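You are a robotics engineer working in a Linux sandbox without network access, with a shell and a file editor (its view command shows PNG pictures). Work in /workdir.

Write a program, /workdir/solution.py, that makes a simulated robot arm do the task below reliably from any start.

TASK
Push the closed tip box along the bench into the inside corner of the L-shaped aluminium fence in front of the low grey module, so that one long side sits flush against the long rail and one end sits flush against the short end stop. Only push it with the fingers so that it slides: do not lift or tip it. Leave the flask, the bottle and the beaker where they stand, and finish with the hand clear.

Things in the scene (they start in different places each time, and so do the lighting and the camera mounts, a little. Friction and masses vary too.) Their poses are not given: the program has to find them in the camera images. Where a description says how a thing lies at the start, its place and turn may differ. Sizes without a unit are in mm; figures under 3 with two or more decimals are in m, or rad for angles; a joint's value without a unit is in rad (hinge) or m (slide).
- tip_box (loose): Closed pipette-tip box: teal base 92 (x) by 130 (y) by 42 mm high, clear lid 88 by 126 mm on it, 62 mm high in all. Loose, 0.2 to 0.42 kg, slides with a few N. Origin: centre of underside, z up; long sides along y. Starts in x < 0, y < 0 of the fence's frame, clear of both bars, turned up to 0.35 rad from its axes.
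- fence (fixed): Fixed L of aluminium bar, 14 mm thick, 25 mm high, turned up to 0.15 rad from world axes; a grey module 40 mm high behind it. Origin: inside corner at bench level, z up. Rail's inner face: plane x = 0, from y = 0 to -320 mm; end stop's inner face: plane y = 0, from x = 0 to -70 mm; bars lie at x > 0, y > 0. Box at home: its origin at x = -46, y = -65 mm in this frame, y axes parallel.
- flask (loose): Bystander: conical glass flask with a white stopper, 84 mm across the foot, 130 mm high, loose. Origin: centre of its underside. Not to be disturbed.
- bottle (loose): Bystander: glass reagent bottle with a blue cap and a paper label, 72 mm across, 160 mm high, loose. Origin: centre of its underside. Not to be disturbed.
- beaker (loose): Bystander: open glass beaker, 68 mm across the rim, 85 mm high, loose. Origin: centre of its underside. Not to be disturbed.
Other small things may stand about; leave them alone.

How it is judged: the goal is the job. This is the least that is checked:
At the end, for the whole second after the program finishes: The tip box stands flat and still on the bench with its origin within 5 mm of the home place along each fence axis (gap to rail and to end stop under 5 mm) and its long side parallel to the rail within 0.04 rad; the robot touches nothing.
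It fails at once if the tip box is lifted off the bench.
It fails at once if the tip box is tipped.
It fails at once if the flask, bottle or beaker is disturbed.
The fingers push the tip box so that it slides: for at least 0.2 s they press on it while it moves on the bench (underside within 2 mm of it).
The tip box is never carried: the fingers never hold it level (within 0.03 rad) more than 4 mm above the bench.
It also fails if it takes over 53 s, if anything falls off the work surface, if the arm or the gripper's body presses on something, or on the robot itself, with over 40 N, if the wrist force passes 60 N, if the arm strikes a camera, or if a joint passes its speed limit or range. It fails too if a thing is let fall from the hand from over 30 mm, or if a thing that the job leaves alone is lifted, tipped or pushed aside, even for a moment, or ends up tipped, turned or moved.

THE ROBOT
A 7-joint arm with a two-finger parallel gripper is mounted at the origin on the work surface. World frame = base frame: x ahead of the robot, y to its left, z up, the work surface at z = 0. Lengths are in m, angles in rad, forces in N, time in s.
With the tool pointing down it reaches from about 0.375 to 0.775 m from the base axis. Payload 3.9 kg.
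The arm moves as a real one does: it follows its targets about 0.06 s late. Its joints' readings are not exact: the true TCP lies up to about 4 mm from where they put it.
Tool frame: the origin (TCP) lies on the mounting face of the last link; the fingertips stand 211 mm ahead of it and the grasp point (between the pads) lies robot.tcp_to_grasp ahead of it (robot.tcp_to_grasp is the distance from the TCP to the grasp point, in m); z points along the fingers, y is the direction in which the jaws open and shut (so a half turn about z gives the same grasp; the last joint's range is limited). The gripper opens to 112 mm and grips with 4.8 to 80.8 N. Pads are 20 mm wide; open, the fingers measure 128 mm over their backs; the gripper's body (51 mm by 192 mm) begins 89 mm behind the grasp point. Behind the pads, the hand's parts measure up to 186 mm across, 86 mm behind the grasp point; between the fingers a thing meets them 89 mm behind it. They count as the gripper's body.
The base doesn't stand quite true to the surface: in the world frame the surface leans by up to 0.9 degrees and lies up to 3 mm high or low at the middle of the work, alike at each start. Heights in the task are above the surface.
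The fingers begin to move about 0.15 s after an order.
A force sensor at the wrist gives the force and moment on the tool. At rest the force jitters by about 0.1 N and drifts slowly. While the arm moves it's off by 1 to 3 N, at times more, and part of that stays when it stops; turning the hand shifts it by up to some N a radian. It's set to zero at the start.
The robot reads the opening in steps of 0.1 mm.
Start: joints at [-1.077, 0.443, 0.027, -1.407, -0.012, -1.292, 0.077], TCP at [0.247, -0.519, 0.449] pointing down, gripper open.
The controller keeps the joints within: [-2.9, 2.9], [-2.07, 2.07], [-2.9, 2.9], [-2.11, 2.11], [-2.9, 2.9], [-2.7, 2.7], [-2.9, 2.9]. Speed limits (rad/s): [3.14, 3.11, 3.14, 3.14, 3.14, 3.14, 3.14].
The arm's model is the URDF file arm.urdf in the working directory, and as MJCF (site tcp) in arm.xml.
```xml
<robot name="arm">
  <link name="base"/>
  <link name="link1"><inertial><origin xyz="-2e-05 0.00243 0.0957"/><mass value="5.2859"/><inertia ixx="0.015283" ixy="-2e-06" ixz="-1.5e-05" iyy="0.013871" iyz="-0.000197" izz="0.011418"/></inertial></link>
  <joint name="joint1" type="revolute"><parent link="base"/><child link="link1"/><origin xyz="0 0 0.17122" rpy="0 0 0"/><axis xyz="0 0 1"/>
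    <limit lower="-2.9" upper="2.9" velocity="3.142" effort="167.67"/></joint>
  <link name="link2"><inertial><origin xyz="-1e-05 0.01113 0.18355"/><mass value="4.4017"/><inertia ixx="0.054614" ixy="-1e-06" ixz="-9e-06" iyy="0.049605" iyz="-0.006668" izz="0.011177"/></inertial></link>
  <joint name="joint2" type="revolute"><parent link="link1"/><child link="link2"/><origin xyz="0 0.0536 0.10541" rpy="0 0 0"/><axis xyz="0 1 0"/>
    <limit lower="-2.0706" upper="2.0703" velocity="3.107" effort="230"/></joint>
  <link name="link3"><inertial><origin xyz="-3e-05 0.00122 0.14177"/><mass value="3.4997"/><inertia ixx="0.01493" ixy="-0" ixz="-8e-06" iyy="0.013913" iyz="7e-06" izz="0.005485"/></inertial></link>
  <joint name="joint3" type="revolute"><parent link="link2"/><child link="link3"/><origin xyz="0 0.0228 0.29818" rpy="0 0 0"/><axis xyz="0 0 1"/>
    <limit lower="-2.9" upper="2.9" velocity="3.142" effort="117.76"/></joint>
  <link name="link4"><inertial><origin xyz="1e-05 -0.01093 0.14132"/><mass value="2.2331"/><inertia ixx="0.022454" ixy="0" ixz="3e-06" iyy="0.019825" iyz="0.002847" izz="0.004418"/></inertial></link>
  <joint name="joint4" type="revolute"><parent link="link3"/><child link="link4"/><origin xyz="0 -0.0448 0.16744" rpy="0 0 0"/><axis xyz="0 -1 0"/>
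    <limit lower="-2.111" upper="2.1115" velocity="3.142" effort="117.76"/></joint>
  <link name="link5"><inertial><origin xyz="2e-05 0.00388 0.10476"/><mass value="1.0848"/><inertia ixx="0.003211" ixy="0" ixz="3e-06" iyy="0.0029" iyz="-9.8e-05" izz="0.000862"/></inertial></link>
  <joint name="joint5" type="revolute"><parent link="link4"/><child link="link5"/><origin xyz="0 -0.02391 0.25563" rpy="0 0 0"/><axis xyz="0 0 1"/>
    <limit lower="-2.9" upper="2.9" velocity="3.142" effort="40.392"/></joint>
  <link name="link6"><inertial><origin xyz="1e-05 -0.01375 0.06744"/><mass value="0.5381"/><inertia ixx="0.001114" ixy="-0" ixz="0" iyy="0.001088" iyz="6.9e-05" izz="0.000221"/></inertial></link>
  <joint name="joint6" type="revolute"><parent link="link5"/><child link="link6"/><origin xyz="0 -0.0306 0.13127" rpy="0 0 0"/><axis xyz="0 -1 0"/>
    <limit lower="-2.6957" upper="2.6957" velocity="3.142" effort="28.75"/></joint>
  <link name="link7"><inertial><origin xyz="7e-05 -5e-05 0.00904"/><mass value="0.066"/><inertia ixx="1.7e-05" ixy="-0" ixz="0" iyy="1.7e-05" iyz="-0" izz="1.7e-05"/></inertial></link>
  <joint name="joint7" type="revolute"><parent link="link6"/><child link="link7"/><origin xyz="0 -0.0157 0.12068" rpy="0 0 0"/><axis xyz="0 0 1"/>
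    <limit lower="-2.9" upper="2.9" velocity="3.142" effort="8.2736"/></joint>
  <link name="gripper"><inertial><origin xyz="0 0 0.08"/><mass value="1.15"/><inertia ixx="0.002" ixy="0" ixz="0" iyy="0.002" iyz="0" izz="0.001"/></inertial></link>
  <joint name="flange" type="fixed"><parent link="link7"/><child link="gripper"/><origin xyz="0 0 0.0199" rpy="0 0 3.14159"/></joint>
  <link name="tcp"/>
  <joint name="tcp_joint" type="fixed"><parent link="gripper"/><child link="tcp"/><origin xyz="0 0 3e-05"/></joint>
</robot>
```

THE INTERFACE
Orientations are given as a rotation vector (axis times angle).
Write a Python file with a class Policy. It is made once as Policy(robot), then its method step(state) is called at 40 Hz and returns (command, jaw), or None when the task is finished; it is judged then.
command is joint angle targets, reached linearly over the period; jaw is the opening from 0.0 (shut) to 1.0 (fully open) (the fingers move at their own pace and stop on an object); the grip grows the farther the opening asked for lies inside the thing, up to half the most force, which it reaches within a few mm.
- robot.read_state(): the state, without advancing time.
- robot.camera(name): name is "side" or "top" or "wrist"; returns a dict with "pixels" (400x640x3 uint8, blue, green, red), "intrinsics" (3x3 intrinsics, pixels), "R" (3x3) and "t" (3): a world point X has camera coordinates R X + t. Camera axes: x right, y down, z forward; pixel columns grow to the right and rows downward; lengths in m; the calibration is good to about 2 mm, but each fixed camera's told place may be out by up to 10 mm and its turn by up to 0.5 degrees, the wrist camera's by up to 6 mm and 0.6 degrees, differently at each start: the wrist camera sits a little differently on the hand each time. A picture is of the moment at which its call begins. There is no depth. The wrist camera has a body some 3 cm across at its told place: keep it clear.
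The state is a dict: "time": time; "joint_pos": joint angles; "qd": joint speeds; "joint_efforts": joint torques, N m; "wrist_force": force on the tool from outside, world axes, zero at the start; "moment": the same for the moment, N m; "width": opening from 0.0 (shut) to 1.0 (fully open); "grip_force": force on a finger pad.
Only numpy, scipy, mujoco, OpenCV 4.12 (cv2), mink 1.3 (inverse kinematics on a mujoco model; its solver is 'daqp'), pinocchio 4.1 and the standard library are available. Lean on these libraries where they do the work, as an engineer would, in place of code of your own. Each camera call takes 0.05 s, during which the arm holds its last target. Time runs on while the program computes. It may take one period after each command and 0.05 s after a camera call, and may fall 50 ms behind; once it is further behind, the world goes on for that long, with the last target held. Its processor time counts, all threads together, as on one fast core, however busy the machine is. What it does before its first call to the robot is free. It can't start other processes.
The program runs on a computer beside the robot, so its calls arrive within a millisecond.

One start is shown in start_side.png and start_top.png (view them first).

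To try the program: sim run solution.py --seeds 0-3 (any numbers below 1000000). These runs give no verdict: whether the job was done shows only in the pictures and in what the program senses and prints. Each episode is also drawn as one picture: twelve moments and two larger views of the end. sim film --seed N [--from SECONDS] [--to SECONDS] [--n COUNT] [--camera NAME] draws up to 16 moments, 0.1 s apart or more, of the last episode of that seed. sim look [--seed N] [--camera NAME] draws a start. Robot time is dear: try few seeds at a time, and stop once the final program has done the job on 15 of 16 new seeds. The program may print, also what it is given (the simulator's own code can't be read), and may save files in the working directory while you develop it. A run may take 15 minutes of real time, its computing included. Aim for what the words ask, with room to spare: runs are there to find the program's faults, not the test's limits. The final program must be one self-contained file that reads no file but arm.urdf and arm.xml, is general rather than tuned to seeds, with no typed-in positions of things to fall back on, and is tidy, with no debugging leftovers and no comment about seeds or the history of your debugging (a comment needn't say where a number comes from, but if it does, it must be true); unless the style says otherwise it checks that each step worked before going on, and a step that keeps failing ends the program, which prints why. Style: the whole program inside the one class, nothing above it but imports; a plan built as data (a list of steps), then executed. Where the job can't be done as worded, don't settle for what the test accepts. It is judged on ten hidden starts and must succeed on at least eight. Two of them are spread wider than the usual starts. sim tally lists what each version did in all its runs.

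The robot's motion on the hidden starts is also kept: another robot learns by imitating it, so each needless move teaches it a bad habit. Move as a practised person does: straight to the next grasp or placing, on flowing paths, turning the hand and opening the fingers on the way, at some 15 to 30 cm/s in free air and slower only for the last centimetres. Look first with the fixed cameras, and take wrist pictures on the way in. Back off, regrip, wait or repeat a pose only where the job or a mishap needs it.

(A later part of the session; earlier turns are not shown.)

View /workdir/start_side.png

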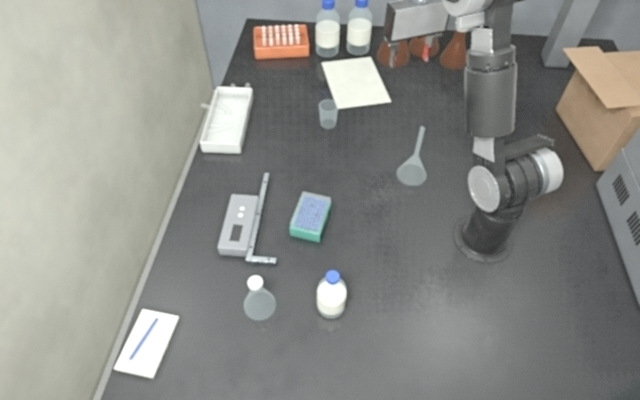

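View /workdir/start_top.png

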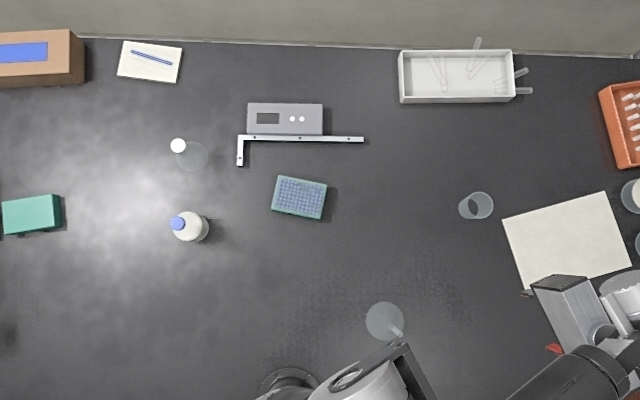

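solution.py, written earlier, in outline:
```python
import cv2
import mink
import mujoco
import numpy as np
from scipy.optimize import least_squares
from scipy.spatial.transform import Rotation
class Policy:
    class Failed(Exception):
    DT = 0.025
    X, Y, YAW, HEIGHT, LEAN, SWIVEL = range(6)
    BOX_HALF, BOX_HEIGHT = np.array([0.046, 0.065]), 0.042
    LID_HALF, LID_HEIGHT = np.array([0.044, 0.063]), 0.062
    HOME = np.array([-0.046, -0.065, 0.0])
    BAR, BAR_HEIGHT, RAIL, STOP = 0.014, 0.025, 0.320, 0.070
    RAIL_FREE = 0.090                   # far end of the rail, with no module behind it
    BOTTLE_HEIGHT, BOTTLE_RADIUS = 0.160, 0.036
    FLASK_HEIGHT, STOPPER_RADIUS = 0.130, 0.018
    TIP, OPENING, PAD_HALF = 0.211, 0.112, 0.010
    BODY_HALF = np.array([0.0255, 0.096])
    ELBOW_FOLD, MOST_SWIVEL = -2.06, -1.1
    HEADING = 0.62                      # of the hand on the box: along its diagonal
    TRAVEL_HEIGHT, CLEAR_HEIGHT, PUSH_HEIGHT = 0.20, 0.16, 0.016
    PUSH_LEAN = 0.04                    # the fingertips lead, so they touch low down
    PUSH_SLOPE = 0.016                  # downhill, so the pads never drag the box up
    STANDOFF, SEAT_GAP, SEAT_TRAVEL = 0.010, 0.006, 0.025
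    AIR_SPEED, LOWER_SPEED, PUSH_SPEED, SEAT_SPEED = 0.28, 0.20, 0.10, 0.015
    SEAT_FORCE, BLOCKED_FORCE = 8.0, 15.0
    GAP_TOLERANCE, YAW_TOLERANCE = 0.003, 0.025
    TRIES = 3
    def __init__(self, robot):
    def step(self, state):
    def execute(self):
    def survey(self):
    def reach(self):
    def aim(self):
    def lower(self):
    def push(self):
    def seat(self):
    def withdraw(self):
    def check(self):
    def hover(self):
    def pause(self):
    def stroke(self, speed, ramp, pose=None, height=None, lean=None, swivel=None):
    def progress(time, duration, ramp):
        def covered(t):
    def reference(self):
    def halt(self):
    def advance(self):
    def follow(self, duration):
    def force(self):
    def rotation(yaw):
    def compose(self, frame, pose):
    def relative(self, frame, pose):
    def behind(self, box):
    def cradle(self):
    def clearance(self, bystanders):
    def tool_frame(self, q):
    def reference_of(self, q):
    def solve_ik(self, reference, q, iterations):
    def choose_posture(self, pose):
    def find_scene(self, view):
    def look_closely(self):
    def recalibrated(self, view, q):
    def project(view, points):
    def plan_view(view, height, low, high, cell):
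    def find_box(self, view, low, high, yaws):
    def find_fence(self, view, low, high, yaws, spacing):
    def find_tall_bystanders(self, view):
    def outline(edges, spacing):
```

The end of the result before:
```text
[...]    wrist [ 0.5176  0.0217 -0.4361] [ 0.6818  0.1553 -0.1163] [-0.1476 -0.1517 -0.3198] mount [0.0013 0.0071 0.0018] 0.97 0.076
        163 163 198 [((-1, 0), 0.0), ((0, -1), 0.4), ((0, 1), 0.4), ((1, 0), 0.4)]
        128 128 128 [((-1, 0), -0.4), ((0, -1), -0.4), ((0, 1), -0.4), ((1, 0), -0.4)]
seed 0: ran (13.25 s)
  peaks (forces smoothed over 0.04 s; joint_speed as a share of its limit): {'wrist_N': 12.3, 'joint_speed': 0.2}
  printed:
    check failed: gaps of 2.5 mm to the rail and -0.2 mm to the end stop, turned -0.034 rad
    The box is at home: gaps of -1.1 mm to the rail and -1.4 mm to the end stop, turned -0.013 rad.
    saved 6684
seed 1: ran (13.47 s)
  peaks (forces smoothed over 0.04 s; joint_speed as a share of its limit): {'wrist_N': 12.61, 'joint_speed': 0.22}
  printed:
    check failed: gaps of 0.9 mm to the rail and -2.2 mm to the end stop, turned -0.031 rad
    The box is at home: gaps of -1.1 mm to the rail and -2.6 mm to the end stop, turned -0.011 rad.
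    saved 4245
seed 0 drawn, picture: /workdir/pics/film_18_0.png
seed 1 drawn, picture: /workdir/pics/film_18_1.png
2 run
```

```bash
cd /workdir; cat > tr.py <<'E'
import pickle,sys,numpy as np
from solution import Policy
np.set_printoptions(precision=1,suppress=True,linewidth=200,floatmode='fixed')
P=Policy(None);d=pickle.load(open(f'data/r_{sys.argv[1]}.pkl','rb'));F=d['fence']
t0,t1,k=float(sys.argv[2]),float(sys.argv[3]),int(sys.argv[4])
for l in d['log'][::k]:
    if t0<=l['time']<=t1:
        a=P.reference_of(l['joint_pos']);r=l['ref']
        print(f"{l['time']:.3f} {l['phase']:9s}",1000*(P.relative(F,r[:3])-P.HOME),1000*np.r_[P.relative(F,a[:3])-P.HOME,a[3]],'F',np.r_[P.rotation(-F[2])@l['wrist_force'][:2],l['wrist_force'][2]],'Mz %.3f'%l['moment'][2],'w %.3f g %.1f'%(l['width'],l['grip_force']),'cpu %.3f'%l['cpu'])
E
python tr.py 6684 2.4 8.5 2; python t3.py 6684 4245
```

View /workdir/m.png

View /workdir/pics/film_18_0.png

```text
2.400 reach     [-119.6 -143.4  -49.8] [-128.0 -165.1 -105.6  207.4] F [-9.1 -8.1 -1.5] Mz 0.099 w 0.999 g 0.0 cpu 0.001
2.450 reach     [-116.4 -130.5  -14.0] [-124.7 -151.6  -68.0  206.6] F [-9.5 -6.8 -0.9] Mz 0.104 w 0.999 g 0.0 cpu 0.000
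2.500 reach     [-113.5 -118.7   18.9] [-121.4 -138.4  -31.1  205.8] F [-9.9 -8.3 -1.0] Mz 0.105 w 0.999 g 0.0 cpu 0.000
2.550 reach     [-110.9 -108.2   48.2] [-118.2 -125.7    3.8  205.1] F [-9.4 -8.2 -0.3] Mz 0.114 w 0.999 g 0.0 cpu 0.001
2.600 reach     [-108.8  -99.3   73.0] [-115.2 -114.2   35.5  204.3] F [-9.4 -9.6 -0.6] Mz 0.119 w 0.999 g 0.0 cpu 0.001
2.650 reach     [-107.0  -92.1   93.0] [-112.6 -104.1   63.3  203.6] F [-8.4 -8.4  0.0] Mz 0.122 w 0.999 g 0.0 cpu 0.000
2.700 reach     [-105.7  -86.7  108.1] [-110.6  -95.7   86.4  202.6] F [-9.2 -7.7 -1.0] Mz 0.123 w 0.999 g 0.0 cpu 0.000
2.750 lower     [-104.7  -82.9  118.6] [-108.8  -89.1  104.0  200.8] F [-8.6 -7.5 -0.9] Mz 0.126 w 0.999 g 0.0 cpu 0.082
2.850 lower     [-104.2  -80.7  125.4] [-106.7  -83.2  119.1  195.9] F [ -9.5 -10.5   0.5] Mz 0.120 w 0.999 g 0.0 cpu 0.000
2.900 lower     [-103.8  -79.7  130.1] [-104.7  -81.8  123.7  193.3] F [ -9.4 -10.4   0.6] Mz 0.124 w 0.999 g 0.0 cpu 0.000
2.950 lower     [-103.7  -79.7  133.9] [-101.6  -79.9  128.5  189.0] F [-7.6 -8.9  1.5] Mz 0.120 w 0.999 g 0.0 cpu 0.000
3.000 lower     [-103.6  -80.2  137.9] [-100.4  -79.0  132.8  182.0] F [ -9.3 -10.8   1.0] Mz 0.119 w 0.999 g 0.0 cpu 0.000
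3.050 lower     [-103.4  -80.8  142.2] [-100.5  -78.9  137.7  173.3] F [ -9.2 -10.5   1.4] Mz 0.118 w 0.999 g 0.0 cpu 0.000
3.100 lower     [-103.3  -81.4  146.1] [-100.8  -78.7  143.2  163.7] F [-8.4 -8.2  0.5] Mz 0.125 w 0.999 g 0.0 cpu 0.000
3.150 lower     [-103.3  -81.7  148.9] [-101.0  -78.6  148.7  153.6] F [-8.8 -9.5 -0.6] Mz 0.122 w 0.999 g 0.0 cpu 0.002
3.200 lower     [-103.2  -81.9  150.4] [-101.1  -78.4  153.3  143.5] F [ -9.4 -10.5  -0.4] Mz 0.128 w 0.999 g 0.0 cpu 0.000
3.250 lower     [-103.2  -82.0  150.9] [-101.2  -78.3  156.2  133.3] F [ -8.9 -10.2   0.1] Mz 0.122 w 0.999 g 0.0 cpu 0.001
3.300 lower     [-103.2  -82.0  150.9] [-101.2  -78.2  157.7  123.2] F [ -8.7 -10.5  -0.6] Mz 0.120 w 0.999 g 0.0 cpu 0.000
3.350 lower     [-103.2  -82.0  150.9] [-101.2  -78.2  158.1  113.2] F [ -9.4 -11.4  -0.2] Mz 0.121 w 0.999 g 0.0 cpu 0.001
3.400 lower     [-103.2  -82.0  150.9] [-101.1  -78.2  158.3  103.1] F [ -9.7 -10.7   0.4] Mz 0.124 w 0.999 g 0.0 cpu 0.001
3.450 lower     [-103.2  -82.0  150.9] [-101.1  -78.2  158.3   93.1] F [ -9.6 -10.0   0.7] Mz 0.123 w 0.999 g 0.0 cpu 0.000
3.500 lower     [-103.2  -82.0  150.9] [-101.0  -78.1  158.3   83.1] F [-8.4 -9.3 -1.4] Mz 0.119 w 0.999 g 0.0 cpu 0.000
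3.550 lower     [-103.2  -82.0  150.9] [-101.0  -78.1  158.3   73.1] F [ -8.4 -10.8  -1.5] Mz 0.126 w 0.999 g 0.0 cpu 0.000
3.600 lower     [-103.2  -82.0  150.9] [-100.9  -78.1  158.4   63.1] F [-9.9 -9.7 -1.8] Mz 0.118 w 0.999 g 0.0 cpu 0.001
3.650 lower     [-103.2  -82.0  150.9] [-101.0  -78.1  158.4   53.3] F [ -9.8 -10.1  -1.4] Mz 0.119 w 0.999 g 0.0 cpu 0.002
3.700 lower     [-103.2  -82.0  150.9] [-101.1  -78.1  158.3   44.0] F [ -9.1 -10.5  -0.3] Mz 0.120 w 0.999 g 0.0 cpu 0.000
3.750 lower     [-103.2  -82.0  150.9] [-101.3  -78.2  158.3   35.8] F [-9.1 -9.8 -1.2] Mz 0.123 w 0.999 g 0.0 cpu 0.000
3.800 push      [-103.2  -81.9  150.9] [-101.5  -78.2  158.3   29.0] F [ -8.5 -10.2  -0.4] Mz 0.119 w 0.999 g 0.0 cpu 0.000
3.850 push      [-102.8  -81.4  150.9] [-101.9  -78.3  158.1   23.7] F [-8.3 -9.9 -0.9] Mz 0.126 w 0.999 g 0.0 cpu 0.001
3.900 push      [-102.0  -80.3  150.9] [-102.2  -78.3  157.6   19.9] F [ -9.1 -10.2  -1.8] Mz 0.116 w 0.999 g 0.0 cpu 0.000
3.950 push      [-100.7  -78.5  150.9] [-102.2  -78.3  157.3   17.6] F [-8.7 -9.3 -0.8] Mz 0.118 w 0.999 g 0.0 cpu 0.000
4.000 push      [-99.0 -76.3 150.9] [-102.7  -78.5  155.9   16.0] F [-9.9 -9.5 -0.5] Mz 0.126 w 0.999 g 0.0 cpu 0.000
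4.050 push      [-97.4 -74.1 150.9] [-101.9  -78.4  151.9   15.2] F [-10.0 -10.2  -0.6] Mz 0.122 w 0.999 g 0.0 cpu 0.000
4.100 push      [-95.8 -72.1 150.9] [-99.0 -77.3 148.5  15.4] F [ -8.9 -10.6  -0.6] Mz 0.117 w 0.999 g 0.0 cpu 0.000
4.150 push      [-94.4 -70.5 150.9] [-96.1 -75.5 146.9  15.8] F [ -8.5 -10.5  -0.5] Mz 0.121 w 0.999 g 0.0 cpu 0.000
4.200 push      [-92.9 -69.2 150.8] [-94.4 -73.5 146.7  16.0] F [ -9.0 -10.2  -0.1] Mz 0.129 w 0.999 g 0.1 cpu 0.000
4.250 push      [-91.2 -67.9 150.2] [-93.0 -71.7 146.9  16.0] F [ -9.2 -10.5  -0.1] Mz 0.144 w 0.999 g 0.1 cpu 0.000
4.300 push      [-88.8 -66.2 148.6] [-91.7 -70.1 146.7  16.0] F [ -9.5 -10.5  -0.2] Mz 0.119 w 0.999 g 0.4 cpu 0.000
4.350 push      [-85.9 -64.1 145.3] [-90.0 -68.4 145.6  16.0] F [ -9.9 -10.9  -1.0] Mz 0.129 w 0.999 g 0.3 cpu 0.000
4.400 push      [-82.5 -61.6 140.2] [-87.5 -66.3 142.9  16.0] F [-10.8 -10.2  -0.3] Mz 0.138 w 0.999 g 0.3 cpu 0.000
4.450 push      [-78.6 -58.8 133.1] [-84.3 -63.6 138.5  15.9] F [-9.5 -9.8 -0.9] Mz 0.137 w 0.999 g 0.3 cpu 0.000
4.500 push      [-74.6 -55.9 124.1] [-80.7 -60.6 132.2  15.9] F [ -9.8 -10.2  -0.3] Mz 0.136 w 0.999 g 0.4 cpu 0.002
4.550 push      [-70.6 -52.9 113.6] [-76.7 -57.5 124.6  15.7] F [-9.2 -9.1 -0.2] Mz 0.141 w 0.999 g 0.5 cpu 0.000
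4.600 push      [-66.6 -50.0 102.1] [-72.6 -54.5 116.1  15.6] F [-9.4 -9.6  0.7] Mz 0.139 w 0.999 g 0.5 cpu 0.000
4.650 push      [-62.5 -47.0  90.0] [-68.5 -51.4 105.7  15.5] F [ -9.3 -10.0   0.4] Mz 0.139 w 0.999 g 0.6 cpu 0.000
4.700 push      [-58.5 -44.1  77.9] [-64.5 -48.3  94.1  15.3] F [-10.1 -11.0   1.1] Mz 0.138 w 0.999 g 0.6 cpu 0.002
4.750 push      [-54.5 -41.1  65.8] [-60.5 -45.3  82.2  15.2] F [-10.3 -10.8   1.6] Mz 0.135 w 0.999 g 0.6 cpu 0.001
4.800 push      [-50.4 -38.2  53.7] [-56.5 -42.4  70.2  15.1] F [-10.4 -10.3   0.5] Mz 0.134 w 0.999 g 0.6 cpu 0.000
4.850 push      [-46.4 -35.2  41.8] [-52.5 -39.4  58.2  15.1] F [ -9.7 -10.3   0.6] Mz 0.136 w 0.999 g 0.6 cpu 0.000
4.900 push      [-42.3 -32.3  30.5] [-48.4 -36.4  46.2  15.0] F [ -9.3 -10.1   1.4] Mz 0.127 w 0.999 g 0.6 cpu 0.000
4.950 push      [-38.3 -29.4  20.4] [-44.4 -33.5  34.6  14.9] F [-9.6 -9.2  1.1] Mz 0.131 w 0.999 g 0.6 cpu 0.000
5.000 push      [-34.3 -26.4  12.0] [-40.4 -30.5  24.0  14.8] F [-9.1 -9.8  1.1] Mz 0.125 w 0.999 g 0.6 cpu 0.000
5.050 push      [-30.2 -23.5   5.5] [-36.4 -27.6  15.0  14.8] F [-10.0  -9.6   0.8] Mz 0.120 w 0.999 g 0.6 cpu 0.002
5.100 push      [-26.2 -20.5   1.0] [-32.3 -24.7   7.8  14.7] F [-11.1  -9.1  -0.0] Mz 0.118 w 0.999 g 0.6 cpu 0.000
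5.150 push      [-22.2 -17.6  -1.8] [-28.3 -21.8   2.5  14.7] F [-11.6  -9.9  -0.2] Mz 0.127 w 0.999 g 0.6 cpu 0.000
5.200 push      [-18.4 -14.8  -3.1] [-24.2 -18.9  -1.1  14.6] F [ -9.7 -10.2   0.4] Mz 0.120 w 0.999 g 0.6 cpu 0.000
5.250 push      [-15.0 -12.4  -3.4] [-20.2 -16.1  -3.0  14.5] F [ -9.6 -10.3   1.5] Mz 0.114 w 0.999 g 0.6 cpu 0.000
5.300 push      [-12.2 -10.3  -3.4] [-16.5 -13.5  -3.7  14.4] F [-9.1 -9.3  0.6] Mz 0.117 w 0.999 g 0.6 cpu 0.000
5.350 push      [-9.9 -8.6 -3.4] [-13.3 -11.2  -3.8  14.2] F [-9.5 -8.7  1.4] Mz 0.116 w 0.999 g 0.6 cpu 0.000
5.400 push      [-8.3 -7.4 -3.4] [-10.7  -9.3  -3.8  14.1] F [-10.1  -8.3   0.1] Mz 0.118 w 0.999 g 0.6 cpu 0.001
5.450 push      [-7.2 -6.7 -3.4] [-8.8 -7.9 -3.7 14.0] F [-9.8 -9.0  1.1] Mz 0.120 w 0.999 g 0.6 cpu 0.000
5.500 seat      [-6.5 -6.1 -3.4] [-7.5 -7.0 -3.7 13.9] F [-10.0  -9.2   1.0] Mz 0.120 w 0.999 g 0.6 cpu 0.000
5.550 seat      [-5.9 -5.5 -3.4] [-6.7 -6.4 -3.7 14.0] F [-9.8 -8.9  1.1] Mz 0.114 w 0.999 g 0.6 cpu 0.001
5.600 seat      [-5.1 -4.8 -3.4] [-6.2 -6.0 -3.9 14.0] F [-9.9 -9.0  0.0] Mz 0.115 w 0.999 g 0.5 cpu 0.001
5.650 seat      [-4.4 -4.1 -3.4] [-5.6 -5.5 -4.0 14.1] F [-10.0  -8.9  -0.6] Mz 0.109 w 0.999 g 0.4 cpu 0.002
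5.700 seat      [-3.6 -3.3 -3.4] [-4.9 -4.8 -4.0 14.2] F [-9.6 -9.1 -0.9] Mz 0.110 w 0.999 g 0.4 cpu 0.001
5.750 seat      [-2.9 -2.6 -3.4] [-4.1 -4.0 -4.0 14.3] F [-9.3 -9.2 -0.8] Mz 0.109 w 0.999 g 0.3 cpu 0.000
5.800 seat      [-2.1 -1.8 -3.4] [-3.3 -3.2 -3.9 14.3] F [-9.2 -8.8 -1.0] Mz 0.112 w 0.999 g 0.3 cpu 0.001
5.850 seat      [-1.4 -1.1 -3.4] [-2.5 -2.4 -3.9 14.3] F [-9.4 -8.9 -1.2] Mz 0.110 w 0.999 g 0.3 cpu 0.000
5.900 seat      [-0.6 -0.4 -3.4] [-1.7 -1.7 -3.7 14.3] F [-9.3 -9.9 -0.6] Mz 0.142 w 0.999 g 0.8 cpu 0.001
5.950 seat      [ 0.1  0.1 -3.4] [-1.4 -1.5 -3.1 14.2] F [-10.4 -12.2   0.6] Mz 0.202 w 0.999 g 2.0 cpu 0.001
6.000 seat      [ 0.7  0.3 -3.4] [-1.2 -1.4 -2.7 14.1] F [-11.7 -13.6   2.6] Mz 0.249 w 0.999 g 3.0 cpu 0.000
6.050 seat      [ 1.2  0.4 -3.4] [-0.8 -1.3 -2.5 14.1] F [-12.5 -14.9   3.3] Mz 0.296 w 0.999 g 3.6 cpu 0.000
6.100 seat      [ 1.7  0.4 -3.4] [-0.4 -1.3 -2.3 14.1] F [-12.9 -15.5   4.0] Mz 0.324 w 0.999 g 3.9 cpu 0.000
6.150 seat      [ 2.1  0.4 -3.4] [-0.2 -1.3 -2.1 14.1] F [-13.7 -16.2   4.4] Mz 0.363 w 0.999 g 4.5 cpu 0.001
6.200 seat      [ 2.3  0.3 -3.4] [-0.2 -1.3 -2.1 14.1] F [-14.5 -16.5   5.4] Mz 0.386 w 0.999 g 4.8 cpu 0.000
6.250 seat      [ 2.5  0.1 -3.4] [-0.2 -1.3 -2.0 14.1] F [-15.0 -16.8   5.7] Mz 0.416 w 0.999 g 4.9 cpu 0.000
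6.300 seat      [ 2.7 -0.1 -3.4] [-0.2 -1.3 -2.0 14.1] F [-15.3 -17.1   6.0] Mz 0.432 w 0.999 g 5.0 cpu 0.000
6.350 withdraw  [-0.2 -1.3 -2.0] [-0.2 -1.3 -2.0 14.1] F [-15.4 -17.0   6.2] Mz 0.434 w 0.999 g 5.1 cpu 0.000
6.400 withdraw  [-0.6 -1.7 -2.0] [-0.2 -1.4 -1.7 14.1] F [-11.7 -13.2   3.4] Mz 0.325 w 0.999 g 3.1 cpu 0.000
6.450 withdraw  [-1.8 -2.9 -2.0] [-0.3 -1.5 -1.5 14.1] F [-11.2 -11.4   2.8] Mz 0.288 w 0.999 g 2.5 cpu 0.000
6.500 withdraw  [-3.9 -5.1 -2.0] [-0.3 -1.5 -1.5 14.1] F [-10.5 -11.2   3.4] Mz 0.281 w 0.999 g 2.4 cpu 0.000
6.550 withdraw  [-6.4 -7.5 -2.0] [-1.7 -1.8 -1.2 13.1] F [-8.9 -8.7 -0.3] Mz 0.110 w 0.999 g 0.0 cpu 0.000
6.600 withdraw  [-8.5 -9.6 -2.0] [-5.1 -3.1  1.7 11.4] F [-9.5 -8.3 -1.0] Mz 0.115 w 0.999 g 0.0 cpu 0.000
6.650 withdraw  [ -9.8 -10.9  -2.0] [-9.0 -5.3  3.2 10.7] F [-8.9 -8.5 -1.3] Mz 0.112 w 0.999 g 0.0 cpu 0.000
6.700 withdraw  [-10.2 -11.3  -2.0] [-11.7  -7.6   3.2  12.0] F [-9.4 -9.1 -1.0] Mz 0.108 w 0.999 g 0.0 cpu 0.000
6.750 withdraw  [-10.2 -11.3  -2.0] [-11.4  -8.6   2.5  16.0] F [-9.0 -9.1 -1.7] Mz 0.115 w 0.999 g 0.0 cpu 0.002
6.800 withdraw  [-10.2 -11.3  -2.0] [-12.2  -9.7   1.6  22.5] F [-9.1 -9.1 -2.1] Mz 0.115 w 0.999 g 0.0 cpu 0.000
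6.850 withdraw  [-10.2 -11.3  -2.0] [-14.0 -10.7   1.0  31.6] F [-8.5 -9.0 -0.5] Mz 0.111 w 0.999 g 0.0 cpu 0.001
6.900 withdraw  [-10.2 -11.3  -2.0] [-14.3 -11.0   1.0  43.7] F [-10.3  -8.7   0.7] Mz 0.112 w 0.999 g 0.0 cpu 0.000
6.950 withdraw  [-10.2 -11.3  -2.0] [-13.8 -10.7   1.1  57.8] F [-9.6 -8.6  0.2] Mz 0.110 w 0.999 g 0.0 cpu 0.000
7.000 withdraw  [-10.2 -11.3  -2.0] [-13.2 -10.4   1.4  72.6] F [-9.1 -8.5  0.5] Mz 0.117 w 0.999 g 0.0 cpu 0.001
7.050 withdraw  [-10.2 -11.3  -2.0] [-12.9 -10.2   1.7  87.2] F [-9.0 -9.5  0.8] Mz 0.113 w 0.999 g 0.0 cpu 0.000
7.100 withdraw  [-10.2 -11.3  -2.0] [-12.7 -10.1   2.0 101.5] F [-8.7 -8.0  1.0] Mz 0.114 w 0.999 g 0.0 cpu 0.001
7.150 withdraw  [-10.2 -11.3  -2.0] [-12.6 -10.0   2.2 115.6] F [-8.5 -7.1  1.9] Mz 0.107 w 0.999 g 0.0 cpu 0.001
7.200 withdraw  [-10.2 -11.3  -2.0] [-12.4  -9.8   2.5 129.0] F [-10.0  -8.8   0.9] Mz 0.113 w 0.999 g 0.0 cpu 0.000
7.250 withdraw  [-10.2 -11.3  -2.0] [-12.0  -9.6   2.3 140.8] F [-9.8 -7.8 -0.1] Mz 0.105 w 0.999 g 0.0 cpu 0.003
7.300 withdraw  [-10.2 -11.3  -2.0] [-11.6  -9.4   2.3 150.0] F [-9.4 -8.6  0.9] Mz 0.111 w 0.999 g 0.0 cpu 0.001
7.350 withdraw  [-10.2 -11.3  -2.0] [-11.4  -9.3   2.0 156.0] F [-8.5 -8.6  1.8] Mz 0.109 w 0.999 g 0.0 cpu 0.002
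7.400 withdraw  [-10.2 -11.3  -2.0] [-11.3  -9.3   1.7 158.9] F [-9.3 -8.3  1.4] Mz 0.112 w 0.999 g 0.0 cpu 0.000
7.500 check     [-10.2 -11.3  -2.0] [-11.4 -10.0   0.1 159.6] F [-9.2 -8.6 -0.5] Mz 0.111 w 0.999 g 0.0 cpu 0.000
7.550 check     [-10.2 -11.3  -2.0] [-11.3 -10.4  -0.4 159.7] F [-8.9 -8.3 -0.6] Mz 0.112 w 0.999 g 0.0 cpu 0.000
7.600 check     [-10.2 -11.3  -2.0] [-11.0 -10.8  -0.7 159.8] F [-9.1 -8.4 -0.5] Mz 0.110 w 0.999 g 0.0 cpu 0.001
7.650 check     [-10.2 -11.3  -2.0] [-10.8 -11.0  -1.1 160.0] F [-9.2 -8.5 -0.5] Mz 0.110 w 0.999 g 0.0 cpu 0.001
7.700 check     [-10.2 -11.3  -2.0] [-10.6 -11.1  -1.4 160.1] F [-9.1 -8.3 -0.5] Mz 0.113 w 0.999 g 0.0 cpu 0.000
7.750 check     [-10.2 -11.3  -2.0] [-10.4 -11.1  -1.6 160.2] F [-9.2 -8.3 -0.4] Mz 0.110 w 0.999 g 0.0 cpu 0.001
7.800 check     [-10.2 -11.3  -2.0] [-10.3 -11.2  -1.7 160.3] F [-9.0 -8.1 -0.4] Mz 0.111 w 0.999 g 0.0 cpu 0.001
7.850 check     [-10.2 -11.3  -2.0] [-10.3 -11.2  -1.8 160.4] F [-9.0 -8.3 -0.4] Mz 0.107 w 0.999 g 0.0 cpu 0.000
7.900 check     [-10.2 -11.3  -2.0] [-10.2 -11.2  -1.8 160.4] F [-9.1 -8.2 -0.4] Mz 0.116 w 0.999 g 0.0 cpu 0.001
7.950 check     [-10.2 -11.3  -2.0] [-10.2 -11.2  -1.9 160.5] F [-9.0 -8.3 -0.4] Mz 0.106 w 0.999 g 0.0 cpu 0.000
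8.000 check     [-10.2 -11.3  -2.0] [-10.1 -11.2  -1.9 160.5] F [-9.1 -8.3 -0.4] Mz 0.111 w 0.999 g 0.0 cpu 0.000
8.050 check     [-10.2 -11.3  -2.0] [-10.1 -11.2  -1.9 160.5] F [-9.0 -8.2 -0.5] Mz 0.113 w 0.999 g 0.0 cpu 0.000
8.100 check     [-10.2 -11.3  -2.0] [-10.1 -11.2  -1.9 160.5] F [-9.0 -8.2 -0.3] Mz 0.108 w 0.999 g 0.0 cpu 0.001
8.150 check     [-10.2 -11.3  -2.0] [-10.1 -11.2  -1.9 160.6] F [-9.1 -8.3 -0.4] Mz 0.105 w 0.999 g 0.0 cpu 0.001
8.250 lower     [-10.2 -11.3  -2.3] [-10.1 -11.2  -2.0 160.6] F [-9.0 -8.4 -0.3] Mz 0.110 w 0.999 g 0.0 cpu 0.000
8.300 lower     [-10.2 -11.2  -4.0] [-10.1 -11.2  -2.1 160.6] F [-8.9 -8.3 -0.5] Mz 0.115 w 0.999 g 0.0 cpu 0.000
8.350 lower     [-10.3 -10.9  -8.1] [-10.0 -11.3  -3.4 160.6] F [-9.2 -8.6 -0.1] Mz 0.110 w 0.999 g 0.0 cpu 0.000
8.400 lower     [-10.4 -10.6 -14.6] [ -9.9 -11.4  -6.9 160.6] F [-9.1 -8.5 -0.1] Mz 0.118 w 0.999 g 0.0 cpu 0.000
8.450 lower     [-10.6 -10.1 -22.6] [ -9.1 -11.3 -13.1 160.3] F [-9.9 -8.6  1.0] Mz 0.117 w 0.999 g 0.0 cpu 0.000
8.500 lower     [-10.7  -9.7 -30.6] [ -7.7 -11.2 -21.4 157.9] F [-8.9 -8.1  1.1] Mz 0.106 w 0.999 g 0.0 cpu 0.000
data/r_6684.pkl top [0.512 0.068 0.   ] [ 0.6738  0.183  -0.1438] [-0.1437 -0.137   0.1438]
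   wrist [0.512  0.0652 0.0217] [ 0.6688  0.1813 -0.1326] [-0.1402 -0.1358  0.1543] mount [ 0.0017  0.0064 -0.0008] 0.97 0.072
        160 160 198 [((-1, 0), 0.0), ((0, -1), 0.4), ((0, 1), 0.4), ((1, 0), 0.4)]
        128 128 128 [((-1, 0), 0.0), ((0, -1), -0.4), ((0, 1), -0.4), ((1, 0), 0.0)]
   wrist [ 0.6146  0.1238 -0.1723] [ 0.6715  0.1812 -0.1386] [-0.0485 -0.0648 -0.0337] mount [ 0.0017  0.0064 -0.0008] 0.94 0.072
        173 198 198 [((-1, 0), 0.0), ((0, -1), -1.2), ((0, 1), -0.4), ((1, 0), 0.0)]
        109 128 128 [((-1, 0), -0.4), ((0, -1), -0.4), ((0, 1), -1.2), ((1, 0), -0.4)]
   wrist [ 0.6147  0.1237 -0.1723] [ 0.6717  0.1813 -0.1389] [-0.0485 -0.0649 -0.0334] mount [ 0.0017  0.0065 -0.0008] 0.95 0.052
        173 198 198 [((-1, 0), 0.0), ((0, -1), -1.4), ((0, 1), -0.4), ((1, 0), 0.4)]
        110 128 128 [((-1, 0), -0.4), ((0, -1), -0.4), ((0, 1), -1.2), ((1, 0), -0.4)]
   wrist [ 0.6164  0.1242 -0.142 ] [ 0.6691  0.1816 -0.1292] [-0.0449 -0.0636 -0.0128] mount [ 0.0017  0.0064 -0.0008] 0.95 0.053
        162 198 198 [((-1, 0), 0.0), ((0, -1), -1.8), ((0, 1), 0.0), ((1, 0), 0.0)]
        111 128 128 [((-1, 0), -0.4), ((0, -1), -0.4), ((0, 1), -1.2), ((1, 0), -0.4)]
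data/r_4245.pkl top [0.472 0.068 0.06 ] [0.5984 0.2693 0.1413] [-0.1535 -0.1815 -0.0813]
   wrist [0.4832 0.0553 0.0775] [0.61   0.255  0.1496] [-0.1552 -0.1786 -0.0721] mount [-0.0037  0.006  -0.0005] 0.96 0.052
        116 116 198 [((-1, 0), 0.0), ((0, -1), -0.4), ((0, 1), -0.4), ((1, 0), 0.0)]
        128 128 128 [((-1, 0), -0.4), ((0, -1), -0.8), ((0, 1), -0.8), ((1, 0), -0.4)]
   wrist [0.5751 0.1865 0.1146] [0.6124 0.2554 0.1456] [-0.0469 -0.0628 -0.031 ] mount [-0.004   0.0061 -0.0011] 0.96 0.053
        161 198 198 [((-1, 0), 0.0), ((0, -1), 1.2), ((0, 1), 0.0), ((1, 0), 0.0)]
        110 128 128 [((-1, 0), -0.8), ((0, -1), -0.4), ((0, 1), -1.6), ((1, 0), -0.8)]
   wrist [0.5752 0.1866 0.1133] [0.613  0.2556 0.1435] [-0.0473 -0.0629 -0.0302] mount [-0.0038  0.0063 -0.0008] 0.96 0.054
        161 198 198 [((-1, 0), 0.0), ((0, -1), 1.2), ((0, 1), 0.0), ((1, 0), 0.0)]
        106 128 128 [((-1, 0), -0.4), ((0, -1), -0.8), ((0, 1), -1.6), ((1, 0), -0.4)]
   wrist [0.5763 0.1872 0.1382] [0.6114 0.2556 0.1492] [-0.0449 -0.0624 -0.011 ] mount [-0.0038  0.0062 -0.0008] 0.95 0.053
        178 198 198 [((-1, 0), 0.0), ((0, -1), 0.4), ((0, 1), 0.4), ((1, 0), 0.0)]
        120 128 128 [((-1, 0), -0.8), ((0, -1), -0.8), ((0, 1), -1.6), ((1, 0), -0.8)]
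```

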